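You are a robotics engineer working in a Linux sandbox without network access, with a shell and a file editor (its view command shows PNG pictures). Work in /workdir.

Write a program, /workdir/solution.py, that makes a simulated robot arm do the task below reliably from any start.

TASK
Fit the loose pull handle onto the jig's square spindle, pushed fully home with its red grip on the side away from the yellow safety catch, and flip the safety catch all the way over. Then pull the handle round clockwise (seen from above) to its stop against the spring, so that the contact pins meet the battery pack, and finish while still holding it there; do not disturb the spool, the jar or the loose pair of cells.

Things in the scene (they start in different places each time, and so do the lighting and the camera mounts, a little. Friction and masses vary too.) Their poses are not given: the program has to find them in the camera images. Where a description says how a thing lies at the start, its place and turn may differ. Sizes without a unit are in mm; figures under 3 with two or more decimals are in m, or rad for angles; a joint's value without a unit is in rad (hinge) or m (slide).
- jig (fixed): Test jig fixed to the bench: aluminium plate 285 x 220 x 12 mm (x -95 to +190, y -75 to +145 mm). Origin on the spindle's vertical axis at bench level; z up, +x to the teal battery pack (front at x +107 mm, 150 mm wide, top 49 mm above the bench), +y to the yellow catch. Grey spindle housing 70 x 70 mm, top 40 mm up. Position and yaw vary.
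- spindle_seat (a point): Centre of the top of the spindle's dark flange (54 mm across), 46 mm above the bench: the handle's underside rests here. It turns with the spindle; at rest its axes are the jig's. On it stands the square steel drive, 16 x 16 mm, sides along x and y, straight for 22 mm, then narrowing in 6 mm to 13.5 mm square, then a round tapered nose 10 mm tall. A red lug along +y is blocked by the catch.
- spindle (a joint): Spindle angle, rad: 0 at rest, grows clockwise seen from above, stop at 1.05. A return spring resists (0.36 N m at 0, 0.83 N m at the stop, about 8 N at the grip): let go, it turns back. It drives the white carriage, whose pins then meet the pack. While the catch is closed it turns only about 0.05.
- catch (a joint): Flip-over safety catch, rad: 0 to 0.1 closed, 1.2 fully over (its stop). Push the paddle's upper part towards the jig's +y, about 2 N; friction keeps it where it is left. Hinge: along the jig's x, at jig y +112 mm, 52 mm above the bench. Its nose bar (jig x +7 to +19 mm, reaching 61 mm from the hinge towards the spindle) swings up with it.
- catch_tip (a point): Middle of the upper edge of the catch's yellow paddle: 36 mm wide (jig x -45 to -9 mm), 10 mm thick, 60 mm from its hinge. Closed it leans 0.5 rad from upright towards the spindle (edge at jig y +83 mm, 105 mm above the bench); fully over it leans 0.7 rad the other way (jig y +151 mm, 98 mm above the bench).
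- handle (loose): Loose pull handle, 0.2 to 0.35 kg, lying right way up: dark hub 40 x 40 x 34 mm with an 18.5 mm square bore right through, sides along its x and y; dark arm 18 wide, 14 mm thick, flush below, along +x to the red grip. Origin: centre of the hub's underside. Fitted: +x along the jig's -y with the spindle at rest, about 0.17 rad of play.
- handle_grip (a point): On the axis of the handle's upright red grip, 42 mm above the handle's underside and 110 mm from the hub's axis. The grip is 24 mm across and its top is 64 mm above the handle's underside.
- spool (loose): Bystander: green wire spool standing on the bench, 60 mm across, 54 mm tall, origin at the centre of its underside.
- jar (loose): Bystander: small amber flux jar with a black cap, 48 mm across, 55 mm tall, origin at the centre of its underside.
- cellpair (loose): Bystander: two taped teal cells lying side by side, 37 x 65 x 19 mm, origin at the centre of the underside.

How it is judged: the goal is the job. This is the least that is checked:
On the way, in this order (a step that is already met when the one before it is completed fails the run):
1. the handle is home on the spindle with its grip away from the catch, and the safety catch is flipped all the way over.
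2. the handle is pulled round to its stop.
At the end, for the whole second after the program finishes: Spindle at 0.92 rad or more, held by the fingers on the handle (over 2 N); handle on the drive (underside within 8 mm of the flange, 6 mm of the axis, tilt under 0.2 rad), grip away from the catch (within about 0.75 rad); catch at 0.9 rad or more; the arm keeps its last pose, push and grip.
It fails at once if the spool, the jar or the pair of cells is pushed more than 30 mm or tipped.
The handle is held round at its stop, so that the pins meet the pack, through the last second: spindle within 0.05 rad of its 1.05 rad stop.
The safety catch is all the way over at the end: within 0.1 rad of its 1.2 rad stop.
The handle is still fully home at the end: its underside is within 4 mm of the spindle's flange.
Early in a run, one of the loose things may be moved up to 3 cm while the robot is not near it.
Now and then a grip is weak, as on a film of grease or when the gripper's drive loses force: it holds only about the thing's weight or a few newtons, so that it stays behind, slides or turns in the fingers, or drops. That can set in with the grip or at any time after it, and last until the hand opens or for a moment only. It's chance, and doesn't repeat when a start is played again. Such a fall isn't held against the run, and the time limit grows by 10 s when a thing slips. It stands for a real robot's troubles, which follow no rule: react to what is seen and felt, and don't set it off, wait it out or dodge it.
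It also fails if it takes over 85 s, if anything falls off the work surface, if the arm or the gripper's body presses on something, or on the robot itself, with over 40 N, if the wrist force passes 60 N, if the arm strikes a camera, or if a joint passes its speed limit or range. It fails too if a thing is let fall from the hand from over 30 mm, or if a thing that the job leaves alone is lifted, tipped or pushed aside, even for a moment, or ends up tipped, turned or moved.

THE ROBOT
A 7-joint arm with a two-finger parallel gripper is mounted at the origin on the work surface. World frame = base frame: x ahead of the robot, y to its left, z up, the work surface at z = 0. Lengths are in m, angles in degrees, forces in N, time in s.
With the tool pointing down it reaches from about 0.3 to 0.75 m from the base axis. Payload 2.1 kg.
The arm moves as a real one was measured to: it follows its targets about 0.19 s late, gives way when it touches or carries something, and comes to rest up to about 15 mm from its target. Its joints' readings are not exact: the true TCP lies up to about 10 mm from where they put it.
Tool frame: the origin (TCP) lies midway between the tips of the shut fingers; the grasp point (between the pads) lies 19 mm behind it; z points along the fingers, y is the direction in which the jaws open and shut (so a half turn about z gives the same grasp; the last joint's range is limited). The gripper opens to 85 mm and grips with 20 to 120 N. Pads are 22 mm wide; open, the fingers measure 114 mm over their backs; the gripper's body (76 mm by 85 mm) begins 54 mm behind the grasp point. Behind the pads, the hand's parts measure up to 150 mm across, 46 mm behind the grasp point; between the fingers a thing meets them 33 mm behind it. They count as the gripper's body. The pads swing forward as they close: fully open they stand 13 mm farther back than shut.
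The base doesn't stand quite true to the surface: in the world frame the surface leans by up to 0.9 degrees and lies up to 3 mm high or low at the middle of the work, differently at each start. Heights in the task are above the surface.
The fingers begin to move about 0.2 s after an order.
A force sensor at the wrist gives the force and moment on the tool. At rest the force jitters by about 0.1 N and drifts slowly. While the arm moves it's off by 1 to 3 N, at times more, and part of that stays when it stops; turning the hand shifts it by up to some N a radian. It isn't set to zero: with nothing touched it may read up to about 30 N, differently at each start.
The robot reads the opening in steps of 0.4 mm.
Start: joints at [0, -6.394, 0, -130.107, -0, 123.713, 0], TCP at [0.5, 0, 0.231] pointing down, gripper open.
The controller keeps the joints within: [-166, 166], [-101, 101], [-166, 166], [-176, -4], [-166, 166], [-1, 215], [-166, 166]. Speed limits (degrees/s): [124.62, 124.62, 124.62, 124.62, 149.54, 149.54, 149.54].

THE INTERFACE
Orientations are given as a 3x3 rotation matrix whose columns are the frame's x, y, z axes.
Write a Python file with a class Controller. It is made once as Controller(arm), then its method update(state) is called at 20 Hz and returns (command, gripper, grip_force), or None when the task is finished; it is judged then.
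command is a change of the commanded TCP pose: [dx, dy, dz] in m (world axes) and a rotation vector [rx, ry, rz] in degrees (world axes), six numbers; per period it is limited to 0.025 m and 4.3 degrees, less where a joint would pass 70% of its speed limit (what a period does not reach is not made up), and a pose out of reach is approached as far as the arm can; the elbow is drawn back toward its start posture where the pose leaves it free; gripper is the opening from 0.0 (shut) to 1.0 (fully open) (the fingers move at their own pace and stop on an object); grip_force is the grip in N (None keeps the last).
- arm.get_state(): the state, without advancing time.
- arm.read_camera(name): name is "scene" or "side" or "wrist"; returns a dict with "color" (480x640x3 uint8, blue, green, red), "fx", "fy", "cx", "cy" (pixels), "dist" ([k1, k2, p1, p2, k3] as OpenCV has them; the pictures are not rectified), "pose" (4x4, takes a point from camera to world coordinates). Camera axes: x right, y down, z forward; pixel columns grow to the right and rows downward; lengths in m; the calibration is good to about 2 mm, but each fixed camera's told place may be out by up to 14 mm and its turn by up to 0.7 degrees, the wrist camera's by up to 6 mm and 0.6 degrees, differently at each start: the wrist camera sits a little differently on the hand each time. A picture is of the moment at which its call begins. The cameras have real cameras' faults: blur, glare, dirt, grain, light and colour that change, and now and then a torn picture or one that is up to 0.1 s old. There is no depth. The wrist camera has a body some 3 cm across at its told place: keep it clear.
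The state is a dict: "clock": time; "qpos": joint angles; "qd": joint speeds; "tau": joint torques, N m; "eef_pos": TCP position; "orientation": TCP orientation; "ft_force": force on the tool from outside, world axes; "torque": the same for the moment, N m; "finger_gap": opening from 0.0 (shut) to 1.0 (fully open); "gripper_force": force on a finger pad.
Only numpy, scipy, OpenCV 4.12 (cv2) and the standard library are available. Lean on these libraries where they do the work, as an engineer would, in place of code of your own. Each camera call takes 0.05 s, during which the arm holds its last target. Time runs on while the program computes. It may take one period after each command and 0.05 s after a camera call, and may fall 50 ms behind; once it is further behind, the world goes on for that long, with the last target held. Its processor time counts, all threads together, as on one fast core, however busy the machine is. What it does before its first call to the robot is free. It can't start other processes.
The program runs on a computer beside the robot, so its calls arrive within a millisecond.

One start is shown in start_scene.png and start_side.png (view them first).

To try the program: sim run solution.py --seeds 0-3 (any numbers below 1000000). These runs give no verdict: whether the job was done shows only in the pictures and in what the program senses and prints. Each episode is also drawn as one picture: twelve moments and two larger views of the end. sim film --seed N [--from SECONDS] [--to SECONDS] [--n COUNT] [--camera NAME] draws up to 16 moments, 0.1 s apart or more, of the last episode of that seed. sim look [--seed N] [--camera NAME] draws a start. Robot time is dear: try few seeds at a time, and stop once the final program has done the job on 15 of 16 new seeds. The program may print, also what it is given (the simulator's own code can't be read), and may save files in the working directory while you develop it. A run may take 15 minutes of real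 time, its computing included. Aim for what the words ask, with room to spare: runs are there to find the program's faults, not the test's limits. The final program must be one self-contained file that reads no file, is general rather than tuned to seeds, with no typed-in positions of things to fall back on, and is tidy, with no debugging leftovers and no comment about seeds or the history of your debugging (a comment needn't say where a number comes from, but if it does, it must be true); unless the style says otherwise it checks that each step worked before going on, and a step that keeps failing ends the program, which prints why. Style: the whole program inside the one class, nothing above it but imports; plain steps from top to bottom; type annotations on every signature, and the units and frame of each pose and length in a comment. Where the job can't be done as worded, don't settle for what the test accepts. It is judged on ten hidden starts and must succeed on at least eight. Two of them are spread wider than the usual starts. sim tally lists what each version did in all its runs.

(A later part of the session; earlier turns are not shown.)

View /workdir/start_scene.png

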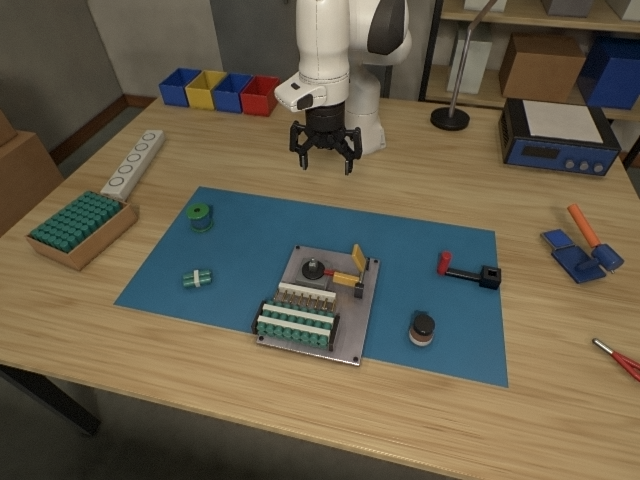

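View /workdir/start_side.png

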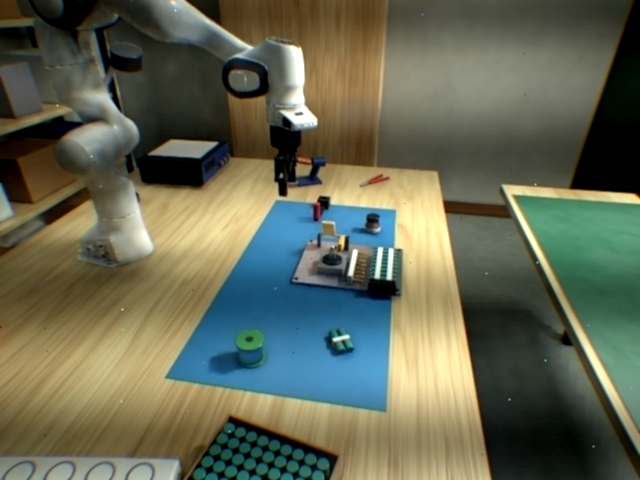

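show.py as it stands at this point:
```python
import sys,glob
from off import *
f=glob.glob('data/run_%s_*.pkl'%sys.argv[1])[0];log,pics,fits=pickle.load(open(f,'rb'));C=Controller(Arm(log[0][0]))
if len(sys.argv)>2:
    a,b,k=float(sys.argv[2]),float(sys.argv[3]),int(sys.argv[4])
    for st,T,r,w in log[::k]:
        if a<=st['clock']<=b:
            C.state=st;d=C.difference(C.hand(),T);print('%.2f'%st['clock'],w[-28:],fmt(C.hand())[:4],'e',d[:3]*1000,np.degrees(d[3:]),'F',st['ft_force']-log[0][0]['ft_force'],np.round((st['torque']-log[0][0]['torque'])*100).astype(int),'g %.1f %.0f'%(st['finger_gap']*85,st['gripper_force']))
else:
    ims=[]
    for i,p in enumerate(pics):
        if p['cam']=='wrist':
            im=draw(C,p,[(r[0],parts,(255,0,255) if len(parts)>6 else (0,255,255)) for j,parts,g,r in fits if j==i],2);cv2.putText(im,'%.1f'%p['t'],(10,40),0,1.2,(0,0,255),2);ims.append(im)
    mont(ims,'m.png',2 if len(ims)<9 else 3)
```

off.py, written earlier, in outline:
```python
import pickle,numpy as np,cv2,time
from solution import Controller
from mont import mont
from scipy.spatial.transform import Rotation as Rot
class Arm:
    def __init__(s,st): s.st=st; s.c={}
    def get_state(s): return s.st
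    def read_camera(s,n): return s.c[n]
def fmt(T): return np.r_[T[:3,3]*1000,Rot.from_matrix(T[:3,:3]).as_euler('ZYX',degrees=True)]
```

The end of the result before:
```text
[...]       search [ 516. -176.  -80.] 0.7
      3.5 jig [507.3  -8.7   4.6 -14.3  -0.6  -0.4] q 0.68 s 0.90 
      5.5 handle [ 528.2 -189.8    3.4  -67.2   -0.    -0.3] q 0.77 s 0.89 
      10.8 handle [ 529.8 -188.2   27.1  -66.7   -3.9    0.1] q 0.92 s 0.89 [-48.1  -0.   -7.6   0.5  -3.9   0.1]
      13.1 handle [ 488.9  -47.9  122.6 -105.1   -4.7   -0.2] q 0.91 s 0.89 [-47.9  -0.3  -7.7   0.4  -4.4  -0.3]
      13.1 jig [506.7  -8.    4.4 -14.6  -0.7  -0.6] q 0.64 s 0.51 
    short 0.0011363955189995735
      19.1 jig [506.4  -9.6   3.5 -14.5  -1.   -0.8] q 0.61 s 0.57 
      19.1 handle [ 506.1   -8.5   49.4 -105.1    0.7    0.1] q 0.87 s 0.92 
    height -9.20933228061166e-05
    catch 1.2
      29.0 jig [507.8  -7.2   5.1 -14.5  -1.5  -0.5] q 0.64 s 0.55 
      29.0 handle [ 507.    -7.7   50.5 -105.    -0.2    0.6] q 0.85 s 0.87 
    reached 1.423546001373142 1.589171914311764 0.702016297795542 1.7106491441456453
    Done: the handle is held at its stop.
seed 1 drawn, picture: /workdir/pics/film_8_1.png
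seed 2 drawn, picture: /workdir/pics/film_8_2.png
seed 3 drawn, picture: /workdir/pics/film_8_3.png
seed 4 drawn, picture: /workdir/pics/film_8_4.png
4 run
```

```bash
cd /workdir; mv data/run_4_14287.pkl data/run_s1_.pkl; mv data/run_4_14289.pkl data/run_s2_.pkl; mv data/run_4_14291.pkl data/run_s3_.pkl; mv data/run_4_14288.pkl data/run_s4_.pkl
cat > go.sh <<'E'
cat solution.py devtail.py $2 > dev.py; sim run dev.py --seeds $1 > last.txt; cat last.txt >> all.txt
python3 - <<'P'
import re,os
t=open('last.txt').read()
for m in re.finditer(r'seed (\d+): .*?(data/run_\d+_\d+.pkl)',t,re.S):
    if os.path.exists(m[2]): os.replace(m[2],'data/run_s%s_.pkl'%m[1])
print(t)
P
E
python3 show.py s4; cp m.png m2.png; python3 show.py s1;python3 show.py s1 9 14 3;python3 show.py s4 6.5 11 3
```

View /workdir/m.png

View /workdir/m2.png

```text
9.06 fit_handle/pick_handle/move [ 582.5 -346.4   85.1  -83.8] e [-1.1  1.  10.3] [ 0.4  0.7 -0.6] F [-3.5  0.4 -1.8] [17 -4 18] g 44.2 0
9.21 fit_handle/pick_handle/move [ 582.7 -345.    87.8  -83.3] e [-0.8  2.4 35.5] [ 0.1  0.  -0.1] F [-3.3  0.4  1.6] [ 16 -10  17] g 44.2 0
9.36 fit_handle/pick_handle/move [ 581.5 -344.7   81.   -83.2] e [-2.   2.7 43.6] [-0.1 -0.3 -0. ] F [-3.6 -0.1  1.7] [ 16 -11  18] g 44.2 0
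9.51 fit_handle/pick_handle/push [ 577.5 -344.    57.6  -83.3] e [-6.1  3.4 24. ] [ 0.   0.  -0.1] F [-4.1  0.5 -0.1] [16 -5 17] g 44.2 0
9.66 fit_handle/pick_handle/push [ 575.9 -343.5   32.9  -83.2] e [-7.6  3.9  3. ] [ 0.1  0.3 -0. ] F [-3.7 -0.2 -1.2] [15 -6 17] g 44.2 0
9.81 fit_handle/pick_handle/push [ 578.6 -344.2   24.6  -83.1] e [-4.9  3.2 -1.4] [-0.2 -0.1  0.1] F [-3.4  0.1 -0.4] [17 -9 17] g 44.2 0
9.96 fit_handle/pick_handle/push [ 583.7 -346.7   28.8  -83.1] e [0.2 0.7 6.5] [-0.6 -0.8  0.1] F [-3.5  0.3  0.2] [ 16 -10  17] g 44.2 0
10.11 fit_handle/pick_handle/push [ 584.9 -348.    30.1  -83.1] e [ 1.4 -0.6 11.5] [-0.7 -0.9  0.1] F [-3.4  0.4  0.8] [17 -9 18] g 44.2 0
10.26 fit_handle/pick_handle/push [ 583.  -347.6   26.   -83.2] e [-0.5 -0.2 11.1] [-0.5 -0.6  0.1] F [-3.   0.2  0.9] [16 -7 17] g 44.2 0
10.41 fit_handle/pick_handle/push [ 581.8 -346.7   18.5  -83.1] e [-1.8  0.7  7.4] [-0.4 -0.4  0.1] F [-3.3  0.2 -0. ] [16 -7 18] g 44.2 0
10.56 fit_handle/pick_handle/push [ 582.4 -346.6   12.3  -83.1] e [-1.1  0.8  5. ] [-0.5 -0.6  0.2] F [-3.4  0.1 -0.7] [17 -8 18] g 44.2 0
10.71 fit_handle/pick_handle/push [ 582.8 -346.7    9.4  -83. ] e [-0.7  0.7  5.8] [-0.6 -0.7  0.2] F [-3.3  0.4  0.2] [17 -6 17] g 44.2 0
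10.86 fit_handle/pick_handle/push [ 582.9 -347.1    7.7  -83. ] e [-0.6  0.3  7.9] [-0.6 -0.8  0.2] F [-3.3  0.6  0.4] [17 -8 18] g 44.2 0
11.01 fit_handle/pick_handle/push [ 583.2 -347.4    5.4  -83. ] e [-0.4  0.   9.3] [-0.7 -0.8  0.2] F [-2.6 -0.3  1.9] [  0 -36  20] g 44.2 0
11.16 andle/pick_handle/push/relax [ 583.5 -347.5    5.3  -83. ] e [ 0.  0. -0.] [-0.  0.  0.] F [-5.6  2.   6.4] [56 77 13] g 44.2 3
11.31 fit_handle/pick_handle/move [ 583.6 -347.5    5.4  -83. ] e [ 0.1 -0.  -2.5] [-0.5 -0.6  0.2] F [-5.3  1.2  3.5] [37 57 14] g 44.2 2
11.46 fit_handle/pick_handle/move [ 583.6 -347.5    5.4  -83. ] e [ 0.  -0.1 -3.8] [-0.7 -0.9  0.3] F [-4.9  1.   2.9] [30 45 16] g 44.2 1
11.61 fit_handle/pick_handle/move [ 583.5 -347.4    5.5  -83. ] e [-0.1  0.  -3.8] [-0.7 -0.8  0.3] F [-3.5  0.1  0.2] [ 11 -10  17] g 44.2 0
11.76 fit_handle/pick_handle/move [ 582.6 -345.7    6.   -82.9] e [-0.9  1.7 -3.3] [-0.4 -0.4  0.3] F [-3.1  0.4 -0.1] [19 -7 17] g 44.2 0
11.91 fit_handle/pick_handle/move [ 583.  -345.7    8.4  -82.9] e [-0.5  1.7 -0.8] [-0.2 -0.1  0.3] F [-3.4  0.6  0.4] [ 17 -10  18] g 44.2 0
12.06 fit_handle/pick_handle/move [ 583.8 -347.3   10.3  -83. ] e [0.3 0.1 1. ] [-0.2 -0.2  0.2] F [-3.1  0.3  0.4] [ 15 -12  17] g 44.2 0
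12.21 andle/pick_handle/close/wait [ 583.2 -347.9   10.2  -83.1] e [-0.3 -0.5  1. ] [-0.1 -0.1  0.2] F [-3.5  0.4  0.2] [13 -9 17] g 44.2 0
12.36 andle/pick_handle/close/wait [ 583.  -347.3   10.1  -83.1] e [-0.5  0.1  0.8] [-0.1 -0.1  0.1] F [-3.3  0.4  0.2] [15 -9 17] g 44.2 0
12.51 andle/pick_handle/close/wait [ 583.2 -346.7   10.   -83.1] e [-0.3  0.7  0.8] [-0.  -0.1  0.1] F [ 0.1 -0.1  2.2] [  17 -125   10] g 30.7 0
12.66 andle/pick_handle/close/wait [ 584.7 -346.6   11.2  -83.1] e [1.2 0.8 2. ] [-0.  -0.2  0.1] F [-3.4  0.3 -1. ] [ 11 -19  15] g 15.0 92
12.81 ndle/pick_handle/travel/move [ 584.6 -346.5   11.2  -83.2] e [1.  0.9 0.7] [-0.  -0.2  0.1] F [-3.1  0.7  0.6] [ 17 -19  17] g 15.0 92
12.96 ndle/pick_handle/travel/move [ 584.5 -346.6   11.2  -83.2] e [  1.    0.8 -10.6] [-0.  -0.2  0.1] F [-2.9  1.   0.8] [ 28 -22  18] g 15.0 92
13.11 ndle/pick_handle/travel/move [ 584.2 -346.7   11.4  -83.2] e [  0.7   0.7 -17.9] [ 0.  -0.1  0. ] F [-3.3  1.  -1.9] [ 11 -16  16] g 15.0 92
13.26 ndle/pick_handle/travel/move [ 583.1 -347.4   14.2  -83.3] e [ -0.4   0.  -15. ] [ 0.2  0.2 -0.1] F [-3.2  0.9 -3.3] [ 6 -9 17] g 15.0 92
13.41 it_handle/pick_handle/travel [ 584.  -348.4   22.2  -83.3] e [ 0.5 -1.  -7.1] [ 0.1  0.  -0.1] F [-3.5 -0.1 -3. ] [  4 -10  17] g 15.0 92
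13.56 ndle/pick_handle/travel/wait [ 585.3 -348.7   30.3  -83.3] e [ 1.8 -1.3  1.1] [ 0.1 -0.1 -0.1] F [-3.4  0.2 -1.7] [  6 -12  17] g 15.0 92
13.99 dle/place_handle/travel/move [ 585.2 -348.2   32.3  -83.3] e [ 1.7 -0.8 -2.7] [ 0.2 -0.1 -0.1] F [-3.2  0.5 -2.8] [  6 -10  17] g 15.0 92
6.61 fit_handle/pick_handle/move [ 548.7 -231.4   76.9  -67.3] e [ 2.7  0.8 36.1] [ 0.5 -0.3 -0.1] F [0.3 2.1 1.2] [ 6 -2 15] g 44.2 0
6.76 fit_handle/pick_handle/move [ 547.1 -231.4   60.5  -67.2] e [ 1.   0.8 27.1] [ 0.3 -0.3  0. ] F [-0.2  3.  -0. ] [ 7 -3 15] g 44.2 0
6.91 fit_handle/pick_handle/push [ 544.1 -230.9   38.2  -67.1] e [-1.9  1.3  7.3] [0.3 0.1 0.1] F [ 0.7  2.9 -0.6] [ 7  0 14] g 44.2 0
7.06 fit_handle/pick_handle/push [ 543.5 -231.    25.8  -67.1] e [-2.5  1.2 -1.3] [0.2 0.2 0.2] F [-0.1  2.  -0.6] [ 8  0 15] g 44.2 0
7.21 fit_handle/pick_handle/push [ 545.2 -231.8   25.5  -67. ] e [-0.8  0.4  2.2] [ 0.1 -0.1  0.2] F [0.2 1.9 0.2] [ 9 -1 15] g 44.2 0
7.36 fit_handle/pick_handle/push [ 546.3 -232.3   26.2  -67. ] e [ 0.3 -0.1  6.6] [ 0.  -0.3  0.2] F [0.2 2.3 0. ] [ 9  0 14] g 44.2 0
7.51 fit_handle/pick_handle/push [ 546.2 -232.3   25.9  -67. ] e [ 0.2 -0.1 10. ] [ 0.  -0.3  0.2] F [0.3 2.4 0.2] [ 9  1 14] g 44.2 0
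7.66 fit_handle/pick_handle/push [ 546.  -232.3   22.4  -67. ] e [-0.  -0.1 10.3] [-0.  -0.3  0.2] F [0.3 2.8 0.7] [ 9 -1 14] g 44.2 0
7.81 fit_handle/pick_handle/push [ 545.5 -232.3   15.7  -67. ] e [-0.5 -0.1  7.3] [-0.  -0.3  0.2] F [ 0.7  2.  -0.4] [ 9 -1 14] g 44.2 0
7.96 fit_handle/pick_handle/push [ 544.9 -232.2    9.5  -67. ] e [-1.1  0.   4.9] [-0.1 -0.2  0.2] F [-0.2  3.  -0.1] [10  0 15] g 44.2 0
8.11 fit_handle/pick_handle/push [ 545.2 -232.4    7.9  -67. ] e [-0.8 -0.2  7.1] [-0.1 -0.3  0.2] F [-1.1  3.1  3.7] [27 43 11] g 44.2 2
8.26 fit_handle/pick_handle/push [ 545.2 -232.4    7.9  -67. ] e [-0.8 -0.2 10.8] [-0.1 -0.3  0.3] F [-1.3  3.8  4.9] [36 56 10] g 44.2 2
8.41 andle/pick_handle/push/relax [ 545.2 -232.4    7.8  -67. ] e [-0.   0.  -0.1] [-0.  0.  0.] F [-3.   4.3  8.9] [ 52 105   7] g 44.2 4
8.56 fit_handle/pick_handle/move [ 545.2 -232.3    7.9  -66.9] e [-0.5 -0.1 -2.6] [-0.1 -0.2  0.2] F [-1.3  3.   3.9] [24 50 11] g 44.2 2
8.71 fit_handle/pick_handle/move [ 545.2 -232.3    8.   -66.9] e [-0.8 -0.1 -3.8] [-0.1 -0.3  0.3] F [-0.3  2.4  1.9] [ 8 18 13] g 44.2 1
8.86 fit_handle/pick_handle/move [ 545.1 -232.1    8.1  -66.9] e [-0.9  0.1 -3.7] [-0.1 -0.2  0.3] F [ 0.1  2.1 -0.2] [ 9  0 15] g 44.2 0
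9.01 fit_handle/pick_handle/move [ 545.3 -231.7    8.6  -66.9] e [-0.7  0.5 -3.1] [ 0.  -0.1  0.3] F [ 0.   2.  -0.2] [ 9  0 15] g 44.2 0
9.16 fit_handle/pick_handle/move [ 546.4 -232.1    9.9  -67. ] e [ 0.3  0.1 -1.9] [ 0.  -0.   0.2] F [0.1 2.3 0.3] [ 9 -1 14] g 44.2 0
9.31 andle/pick_handle/close/wait [ 547.  -232.3   10.5  -67.1] e [ 1.  -0.2 -1.3] [ 0.  -0.1  0.1] F [0.1 2.1 0.3] [ 9 -2 14] g 44.2 0
9.46 andle/pick_handle/close/wait [ 546.9 -232.3   10.4  -67.1] e [ 0.9 -0.1 -1.3] [ 0.  -0.   0.1] F [-0.1  2.1  0.3] [ 8 -2 15] g 44.2 0
9.61 andle/pick_handle/close/wait [ 546.8 -232.3   10.4  -67.2] e [ 0.8 -0.1 -1.4] [ 0.  -0.   0.1] F [ 0.1  2.  -0.1] [ 8 -2 15] g 30.7 0
9.76 andle/pick_handle/close/wait [ 547.1 -232.3   11.3  -67.2] e [ 1.1 -0.1 -0.5] [ 0. -0.  0.] F [ 0.2  2.1 -2.1] [ 6 -9 13] g 15.3 90
9.91 ndle/pick_handle/travel/move [ 546.3 -231.9   11.   -67.2] e [ 0.3  0.2 -2. ] [0.1 0.1 0. ] F [ 0.4  1.8 -1.5] [ 2 -8 15] g 15.3 90
10.06 ndle/pick_handle/travel/move [ 546.3 -232.    11.   -67.2] e [  0.3   0.2 -13.3] [0.1 0.1 0. ] F [ 0.3  2.2 -1.1] [ 5 -4 15] g 15.3 91
10.21 ndle/pick_handle/travel/move [ 546.4 -231.9   12.   -67.2] e [  0.3   0.2 -19.8] [0.1 0.1 0. ] F [ 0.4  2.6 -2.7] [ 7 -1 14] g 15.7 79
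10.36 ndle/pick_handle/travel/move [ 546.8 -232.    19.5  -67.2] e [  0.8   0.2 -12.2] [0.1 0.1 0. ] F [ 0.2  2.4 -4. ] [-1 -3 15] g 15.0 94
10.51 it_handle/pick_handle/travel [ 548.3 -232.4   29.6  -67.2] e [ 2.3 -0.2 -2.2] [ 0.1 -0.1  0. ] F [-0.4  2.  -3.1] [-1 -5 14] g 15.0 94
10.66 ndle/pick_handle/travel/wait [ 548.9 -232.6   34.9  -67.2] e [ 2.9 -0.4  3.1] [ 0.1 -0.1  0. ] F [ 0.1  2.1 -2.2] [ 0 -6 15] g 15.0 94
10.96 dle/place_handle/travel/move [ 546.5 -231.8   33.3  -67.2] e [  0.5   0.4 -10.7] [0.1 0.1 0. ] F [ 0.   2.4 -2.7] [ 1 -2 15] g 15.0 94
```

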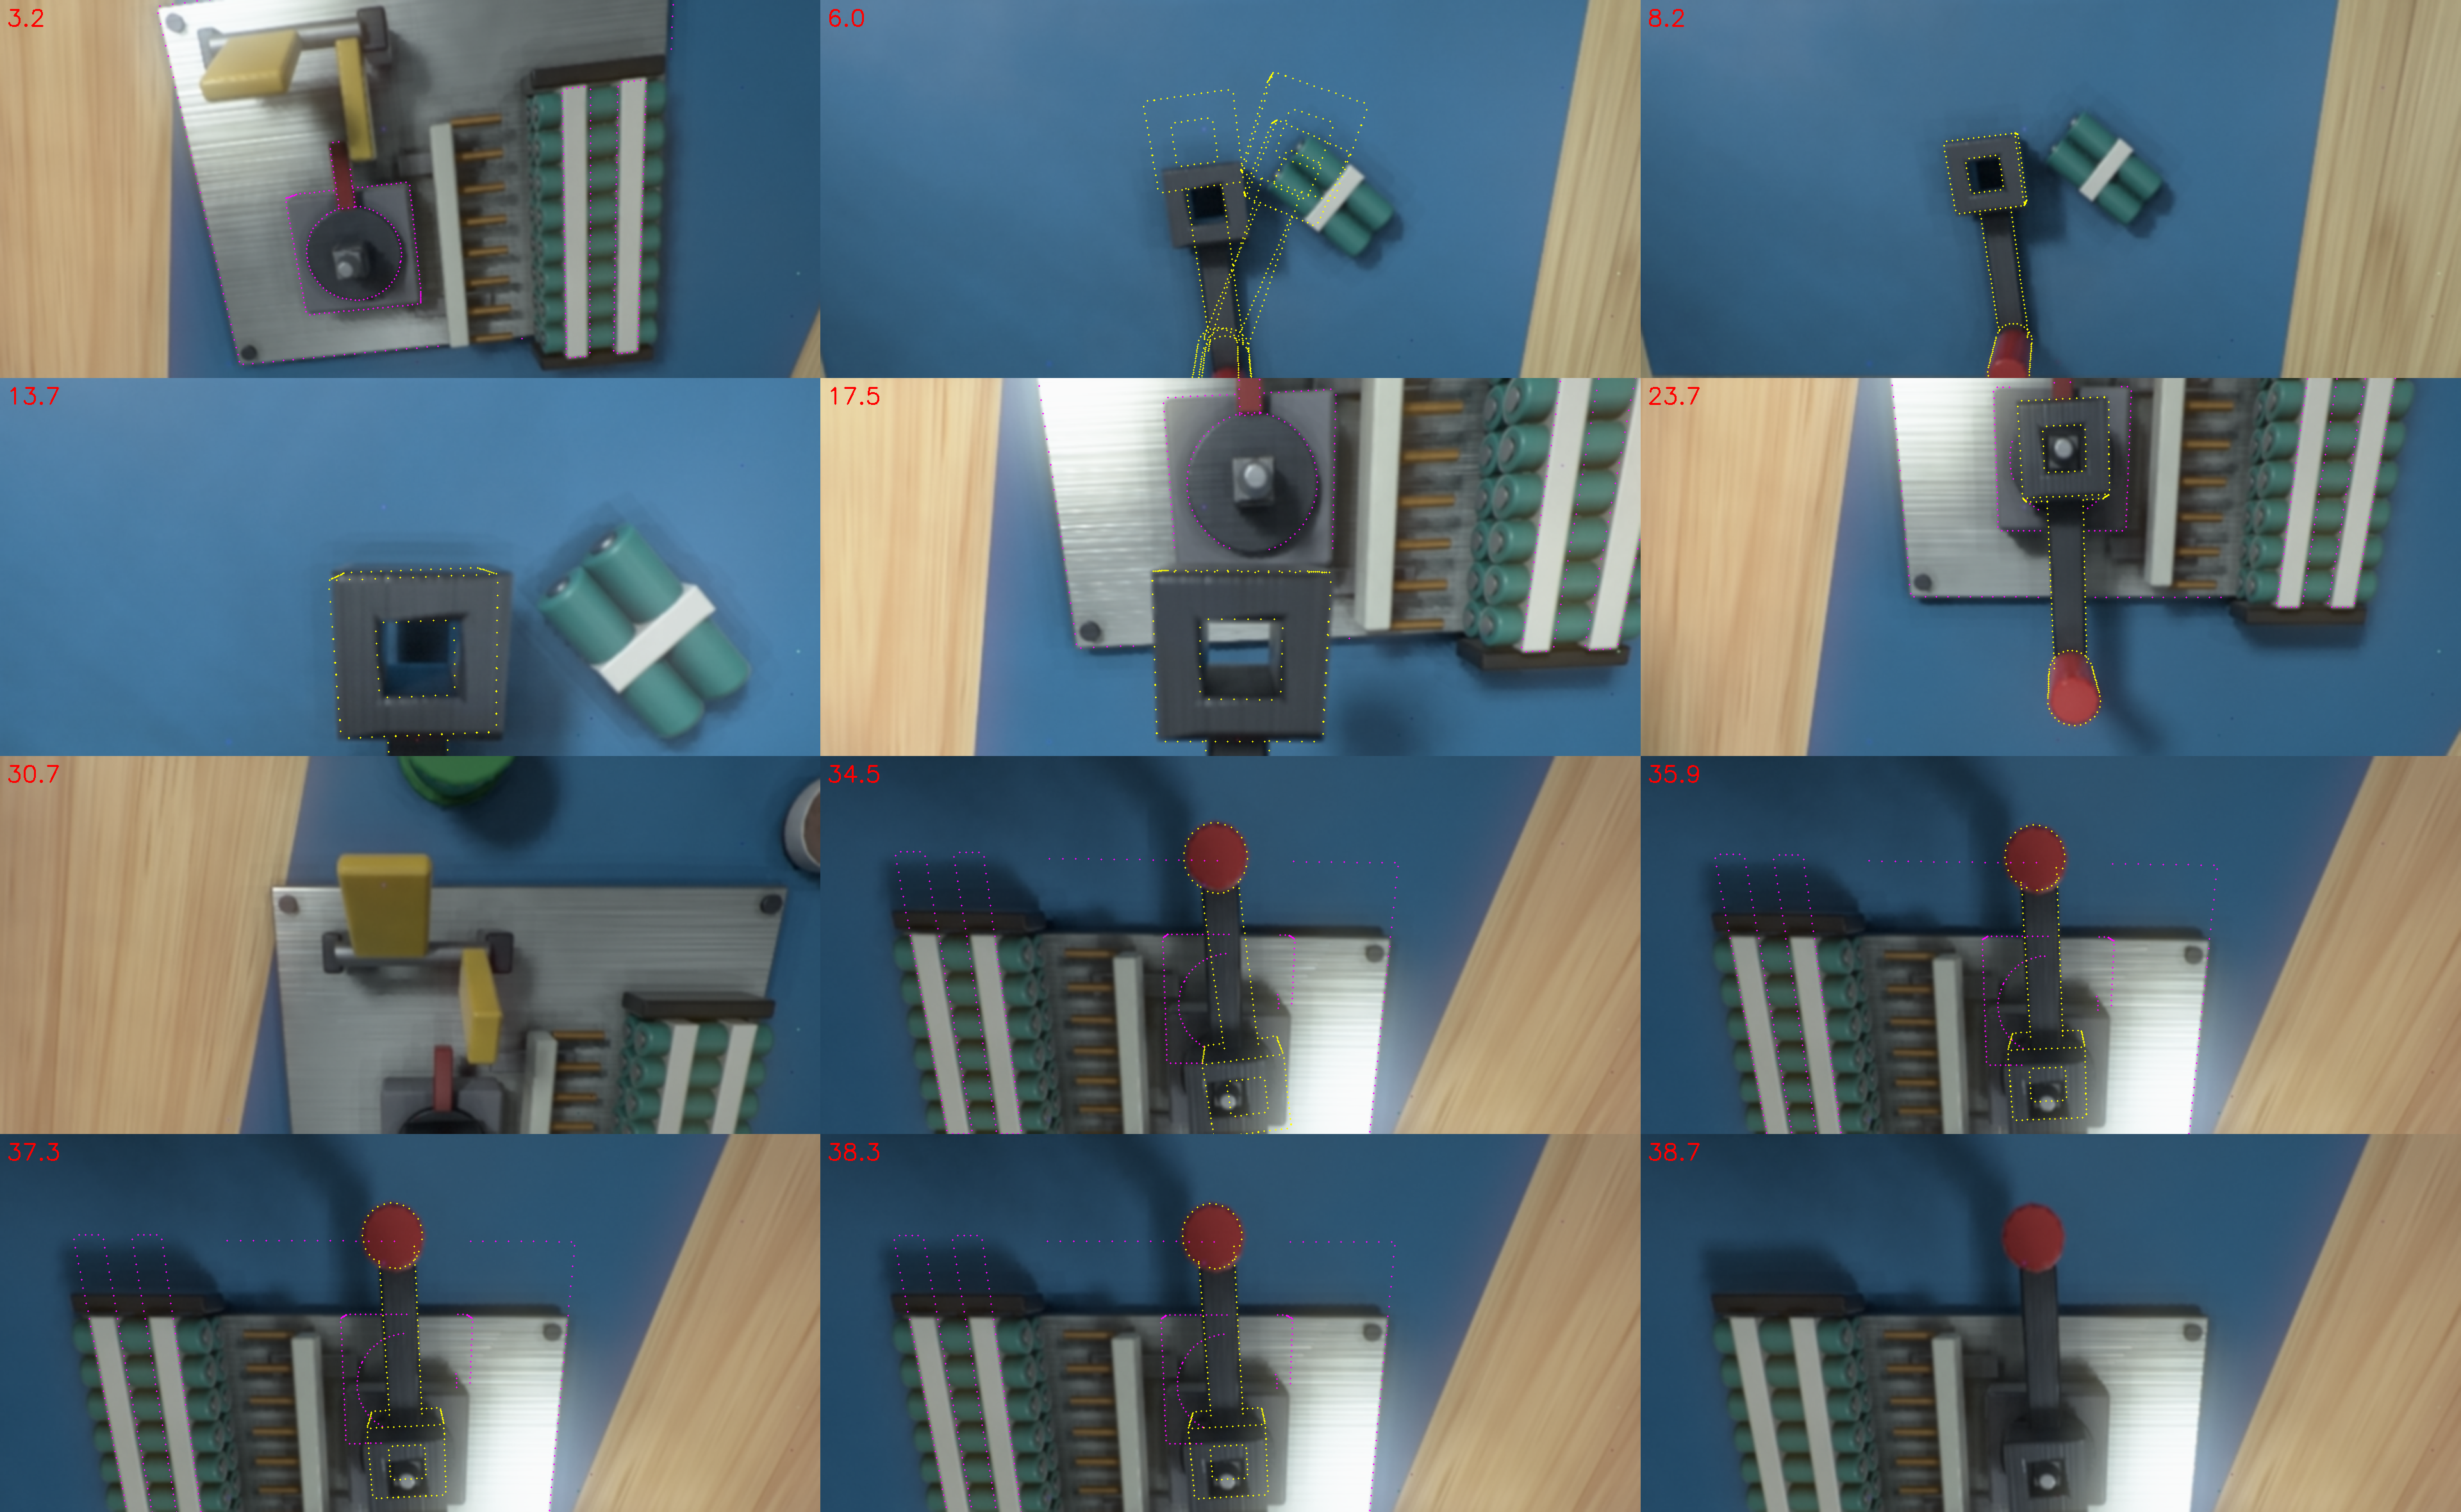

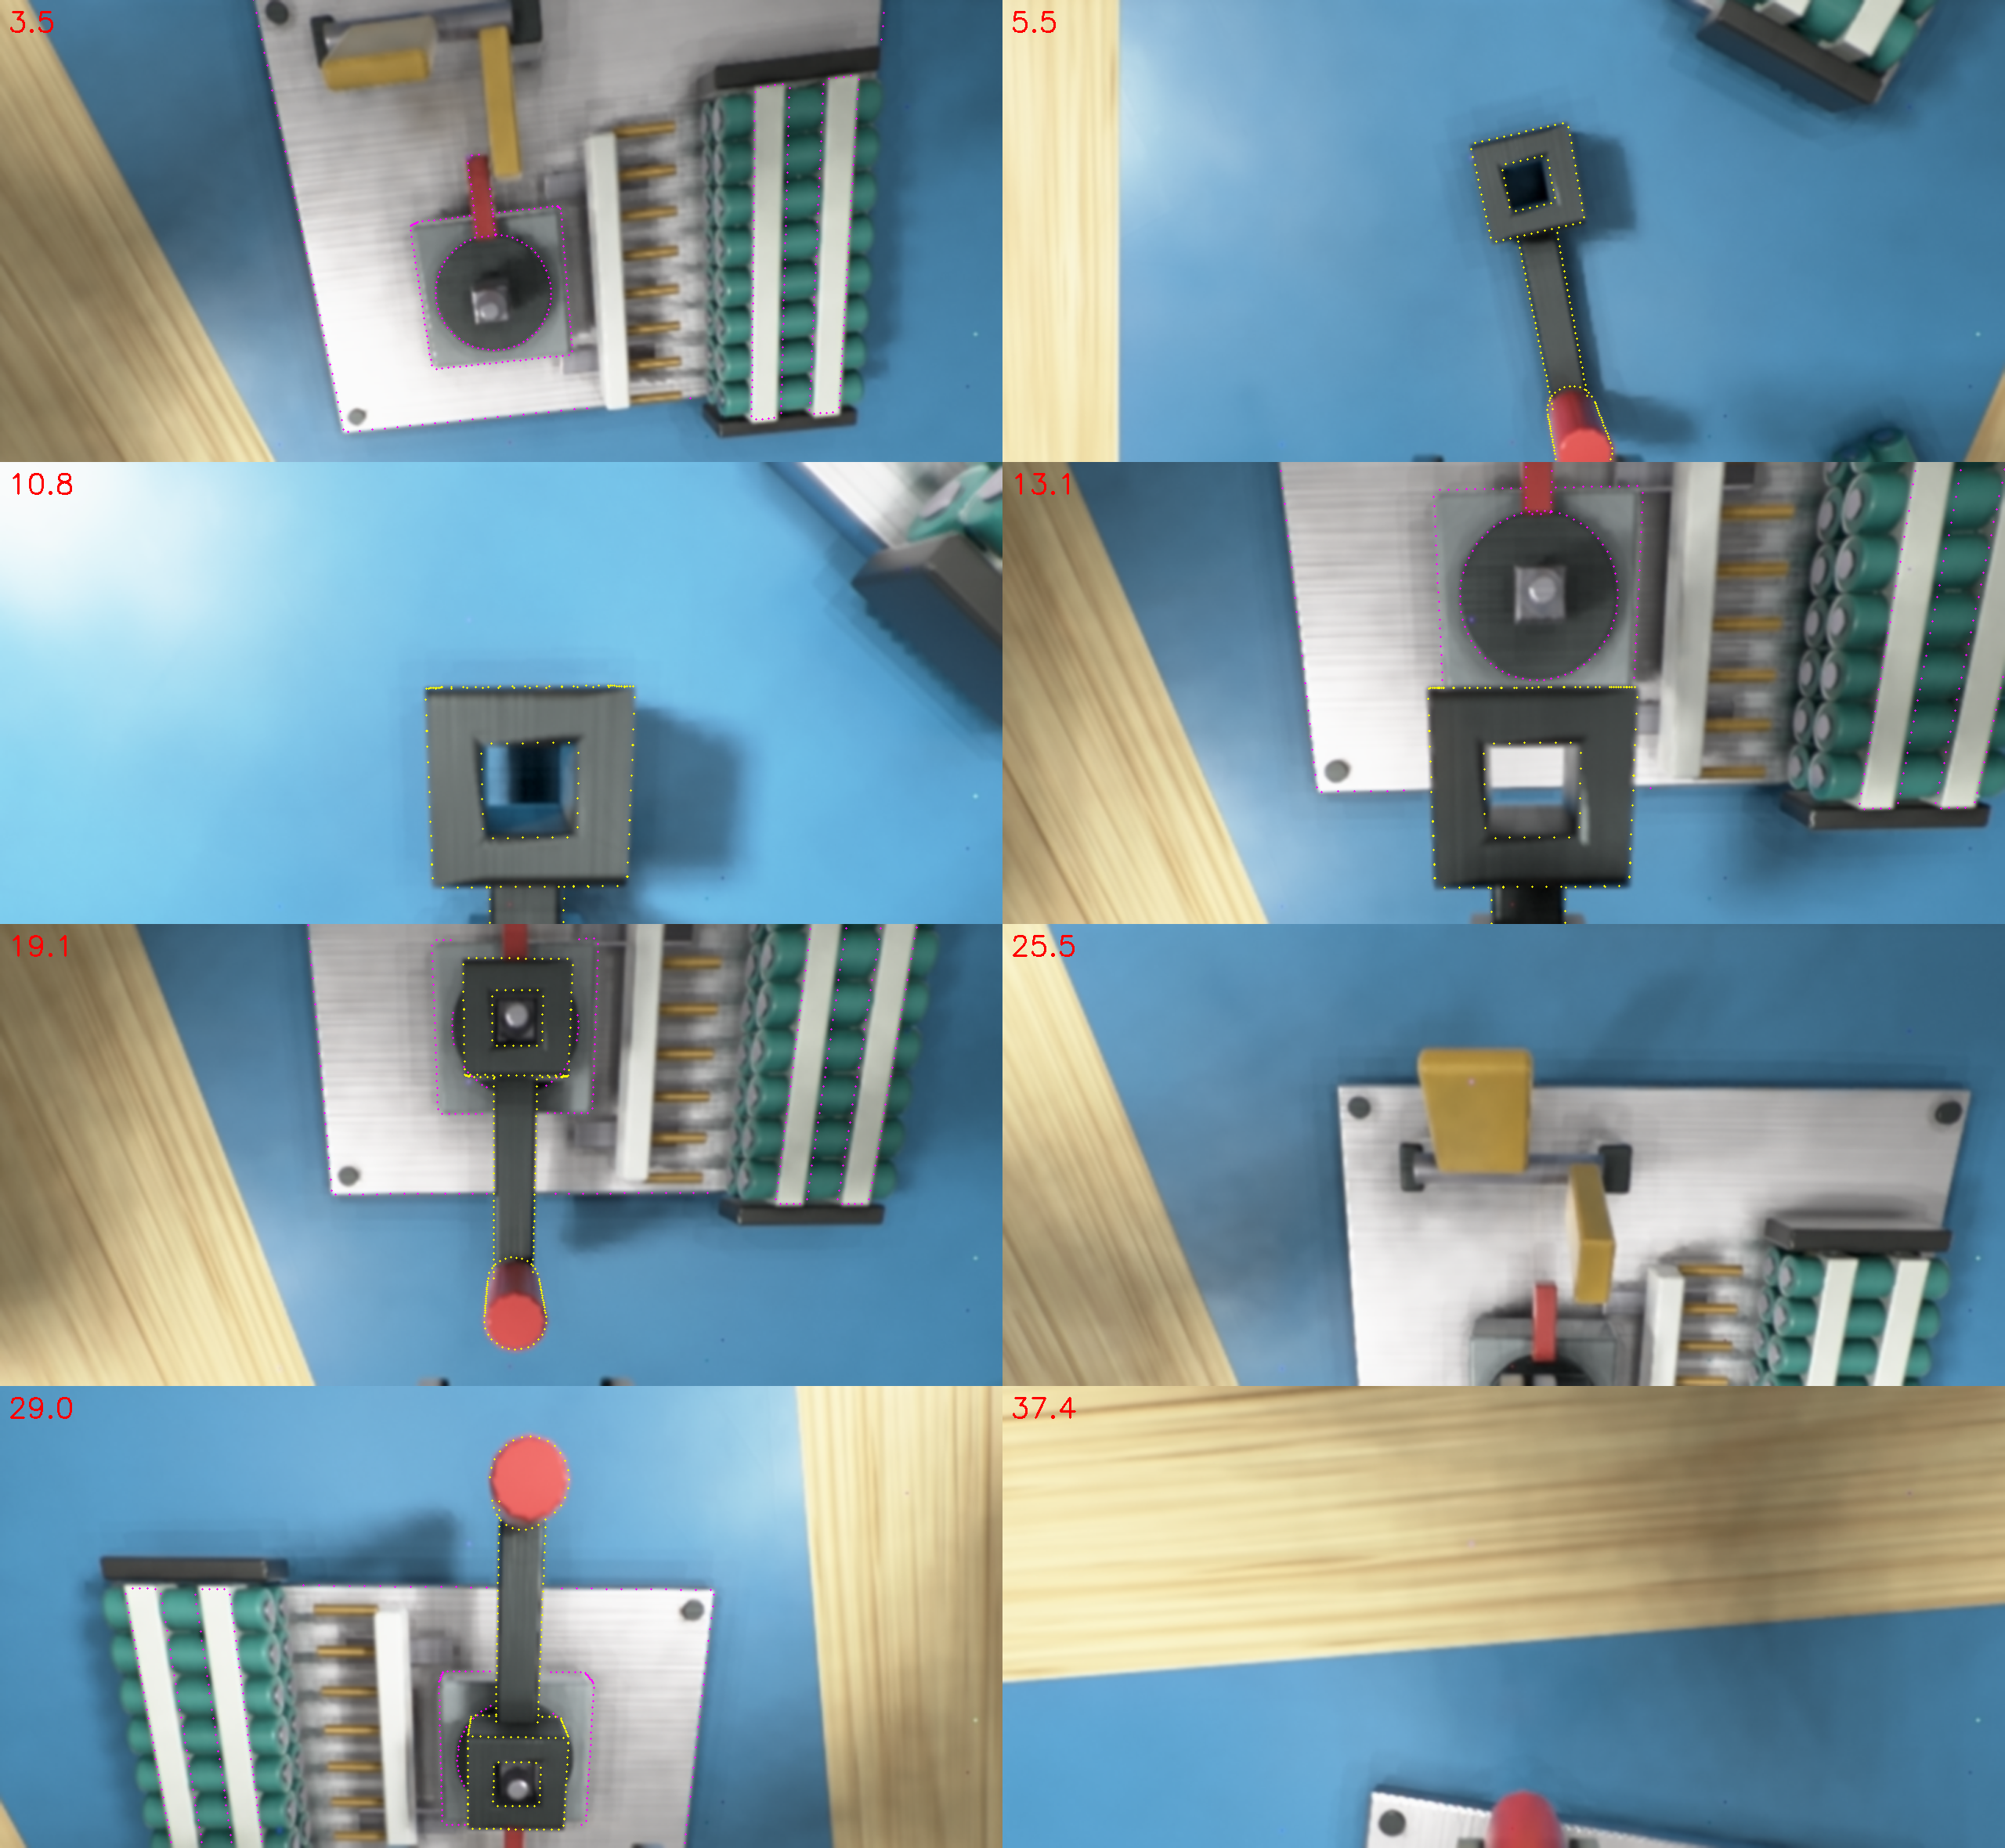

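```bash
cd /workdir; python3 show.py s4 9.9 10.5 1 | cut -c30-; python3 show.py s1 12.9 13.5 1| cut -c30-; cat > cal.py <<'E'
import sys,glob
from off import *
from scipy.optimize import least_squares
obs=[]
for n in ['3','s1','s2','s3','s4']:
    log,pics,fits=pickle.load(open(glob.glob('data/run_%s_*.pkl'%n)[0],'rb'));C=Controller(Arm(log[0][0]))
    w=[l[3] for l in log];i=[k for k,x in enumerate(w) if 'pick_handle/close' in x];i=[k for k in i if k+20>i[-1]][0];j=[k for k,x in enumerate(w) if 'place_handle' in x][0]
    f=lambda k,key:np.mean([log[m][0][key] for m in range(k-2,k+3)],0)
    C.state=log[j][0];R=C.hand()[:3,:3];dF=R.T@(f(j-1,'ft_force')-f(i+1,'ft_force'));dM=R.T@(f(j-1,'torque')-f(i+1,'torque'));print(n,'dF',dF,'dM',dM*100,'com x',dM[1]/-dF[2]*1000)
    for i,parts,g,r in fits:
        if len(parts)<7 or r[1]<.5: continue
        p=dict(pics[i],image=pics[i]['image'].astype(np.float32));P=[q for k,q in enumerate(parts) if k not in(7,8)]
        T,q=C.align(p,P,r[0],.005,(3,2,2));print('   ',round(p['t'],1),fmt(r[0]),fmt(T),round(q,2))
        for e,x in enumerate((119,133,147,161)):
            pts=np.array([(x,y,49.4) for y in np.arange(-64,65,18.3)])/1000;u=C.project(p,T,pts);ok=(u[:,1]>8)&(u[:,1]<285)&(u[:,0]>8)&(u[:,0]<630)
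            if ok.sum()<2: continue
            pts=pts[ok];u=u[ok];a=C.project(p,T,pts+[0,.001,0])-u;a/=np.linalg.norm(a,axis=1)[:,None];nn=a[:,::-1]*[1,-1]
            o,wt=C.nearest_edges(p['image'],u,a,nn,7);obs.append((e,p,T,pts,u+o[:,None]*nn,nn))
r=least_squares(lambda v:np.concatenate([((C.project(p,T,pts+[v[e],0,v[4]])-u)*n).sum(1) for e,p,T,pts,u,n in obs]),np.zeros(5),loss='soft_l1');print(r.x*1000,np.std(r.fun))
r=least_squares(lambda v:np.concatenate([((C.project(p,T,pts+[v[e],0,0])-u)*n).sum(1) for e,p,T,pts,u,n in obs]),np.zeros(4),loss='soft_l1');print(r.x*1000,np.std(r.fun))
E
python3 cal.py
```

```text
move [ 546.3 -231.9   11.   -67.2] e [ 0.3  0.2 -2. ] [0.1 0.1 0. ] F [ 0.4  1.8 -1.5] [ 2 -8 15] g 15.3 90
move [ 546.3 -232.    11.   -67.2] e [ 0.3  0.2 -4.5] [0.1 0.1 0. ] F [0.2 2.1 0.1] [10  0 15] g 15.3 91
/move [ 546.3 -231.9   11.   -67.2] e [ 0.3  0.2 -8.3] [0.1 0.1 0. ] F [ 0.3  2.  -0.9] [ 5 -4 15] g 15.3 91
/move [ 546.3 -232.    11.   -67.2] e [  0.3   0.2 -13.3] [0.1 0.1 0. ] F [ 0.3  2.2 -1.1] [ 5 -4 15] g 15.3 91
/move [ 546.3 -232.    11.   -67.2] e [  0.3   0.2 -17. ] [0.1 0.1 0. ] F [ 0.5  2.  -2.2] [ 5 -7 13] g 15.3 91
/move [ 546.4 -232.    11.2  -67.2] e [  0.4   0.2 -19.3] [0.1 0.1 0. ] F [ 0.1  2.3 -2.7] [ 6 -3 15] g 15.3 90
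/move [ 546.4 -231.9   12.   -67.2] e [  0.3   0.2 -19.8] [0.1 0.1 0. ] F [ 0.4  2.6 -2.7] [ 7 -1 14] g 15.7 79
/move [ 546.3 -231.9   13.7  -67.2] e [  0.3   0.3 -18.1] [0.1 0.2 0. ] F [-0.   2.5 -3. ] [ 8  1 15] g 15.7 76
/move [ 546.5 -231.9   16.3  -67.2] e [  0.5   0.3 -15.5] [0.1 0.2 0. ] F [ 0.   2.  -3.7] [ 1 -1 15] g 15.0 94
/move [ 546.8 -232.    19.5  -67.2] e [  0.8   0.2 -12.2] [0.1 0.1 0. ] F [ 0.2  2.4 -4. ] [-1 -3 15] g 15.0 94
ravel [ 547.3 -232.1   23.   -67.2] e [ 1.3  0.1 -8.7] [0.1 0.1 0. ] F [-0.6  2.4 -3.5] [-1 -3 15] g 15.0 94
ravel [ 547.8 -232.3   26.5  -67.2] e [ 1.8 -0.1 -5.3] [0.1 0.  0. ] F [-0.1  2.  -2.8] [ 2 -5 14] g 15.0 94
/move [ 584.6 -346.5   11.2  -83.2] e [ 1.   0.9 -5.6] [-0.  -0.2  0.1] F [-3.   0.8  0.5] [ 22 -21  17] g 15.0 92
/move [ 584.5 -346.6   11.2  -83.2] e [  1.    0.8 -10.6] [-0.  -0.2  0.1] F [-2.9  1.   0.8] [ 28 -22  18] g 15.0 92
/move [ 584.6 -346.6   11.2  -83.2] e [  1.    0.8 -14.3] [-0.  -0.2  0.1] F [-3.   0.9  0.6] [ 28 -22  17] g 15.0 92
/move [ 584.5 -346.6   11.2  -83.2] e [  1.    0.8 -16.8] [-0.  -0.1  0.1] F [-3.3  0.6 -1.1] [ 15 -21  16] g 15.0 92
/move [ 584.2 -346.7   11.4  -83.2] e [  0.7   0.7 -17.9] [ 0.  -0.1  0. ] F [-3.3  1.  -1.9] [ 11 -16  16] g 15.0 92
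/move [ 583.7 -346.8   11.8  -83.2] e [  0.2   0.6 -17.5] [0.1 0.  0. ] F [-3.9  0.6 -2.7] [  8 -10  19] g 15.0 92
/move [ 583.3 -347.    12.7  -83.3] e [ -0.2   0.4 -16.6] [ 0.2  0.1 -0. ] F [-3.5  0.5 -2.4] [ 6 -8 18] g 15.0 92
/move [ 583.1 -347.4   14.2  -83.3] e [ -0.4   0.  -15. ] [ 0.2  0.2 -0.1] F [-3.2  0.9 -3.3] [ 6 -9 17] g 15.0 92
ravel [ 583.2 -347.8   16.5  -83.3] e [ -0.3  -0.4 -12.8] [ 0.2  0.2 -0.1] F [-3.   0.8 -3. ] [ 5 -9 18] g 15.0 92
ravel [ 583.6 -348.2   19.2  -83.3] e [  0.   -0.8 -10.1] [ 0.2  0.1 -0.1] F [-3.3  0.3 -2.8] [  4 -10  18] g 15.0 92
ravel [ 584.  -348.4   22.2  -83.3] e [ 0.5 -1.  -7.1] [ 0.1  0.  -0.1] F [-3.5 -0.1 -3. ] [  4 -10  17] g 15.0 92
ravel [ 584.5 -348.6   25.2  -83.3] e [ 1.  -1.2 -4. ] [ 0.1 -0.  -0.1] F [-3.3 -0.  -2.3] [  6 -12  17] g 15.0 92
3 dF [ 0.   0.2 -2.9] dM [-0.  -6.9 -0.3] com x -23.284990267765945
    3.2 [531.8  56.4  10.2 -16.6  -0.7   0.1] [531.8  56.3  10.  -16.7  -0.6   0.3] 0.77
    24.4 [531.8  57.8   9.9 -16.7  -0.2   0.2] [532.   57.8  10.5 -16.7  -0.3   0.3] 0.68
    30.7 [531.6  56.3  10.2 -17.   -0.5   0.4] [531.6  56.4  10.3 -16.8  -0.4   0.4] 0.75
    40.8 [533.8  65.9  11.7 -17.1  -1.3   0.7] [533.7  66.1  10.9 -16.8  -1.3   0.7] 0.71
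s1 dF [ 0.1  0.  -2.3] dM [ 1.4 -8.8  0.7] com x -38.44149504071261
    3.2 [468.5 131.7   6.8  15.2  -1.   -0.4] [468.4 131.6   6.5  15.2  -1.1  -0.4] 0.78
    17.5 [468.1 132.    5.8  15.2  -1.   -0.5] [468.  132.1   5.6  15.4  -0.9  -0.4] 0.81
    23.7 [468.7 130.6   5.   15.2  -0.9  -0.5] [468.7 130.8   5.7  15.3  -0.9  -0.5] 0.87
s2 dF [ 0.   0.1 -3.2] dM [-0.  -9.2  0.1] com x -28.771725043545977
    3.3 [ 445.3 -109.4    1.6  -14.5   -1.3   -0. ] [ 444.7 -109.    -0.7  -14.5   -1.7    0.3] 0.77
    14.2 [ 444.3 -108.7    1.4  -14.6   -2.    -0. ] [ 444.4 -108.4    0.6  -14.2   -1.9    0.1] 0.69
    20.0 [ 444.7 -109.9    0.5  -14.5   -2.1    0.1] [ 444.6 -109.9   -0.3  -14.5   -2.1    0.1] 0.72
    30.6 [444.2 -96.7   1.8 -14.7  -2.    0.1] [444.1 -96.5   1.2 -14.6  -1.8   0.2] 0.88
s3 dF [ 0.   0.  -2.6] dM [ 2.7 -3.6 -0.4] com x -13.98967641918031
    3.2 [580.1 -67.4   6.8   2.5  -1.7  -0.5] [579.7 -68.    5.1   2.6  -1.6  -0.8] 0.78
    17.5 [580.  -67.5   5.6   2.5  -2.1  -0.7] [580.  -67.4   5.3   2.5  -2.1  -0.6] 0.75
    23.4 [579.9 -68.6   5.1   2.3  -2.   -0.8] [579.8 -68.6   4.5   2.4  -1.8  -0.8] 0.84
    33.5 [581.  -59.4   6.8   2.7  -2.3  -0.6] [580.9 -59.4   6.6   3.   -2.2  -0.7] 0.69
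s4 dF [ 0.1  0.1 -2.9] dM [ 1.3 -9.9  0.2] com x -34.05050944695587
    3.5 [507.3  -8.7   4.6 -14.3  -0.6  -0.4] [507.   -8.9   3.9 -14.5  -0.2  -0.5] 0.82
    13.1 [506.7  -8.    4.4 -14.6  -0.7  -0.6] [506.8  -7.9   4.6 -14.6  -0.7  -0.6] 0.77
    19.1 [506.4  -9.6   3.5 -14.5  -1.   -0.8] [506.1  -9.5   2.1 -14.5  -0.8  -0.7] 0.75
    29.0 [507.8  -7.2   5.1 -14.5  -1.5  -0.5] [507.8  -7.1   4.5 -14.4  -1.4  -0.5] 0.76
[ 1.2 -0.1  3.4  2.3 -2.5] 0.8363242599751161
[ 0.1 -1.3  2.   0.9] 0.915966354700793
```

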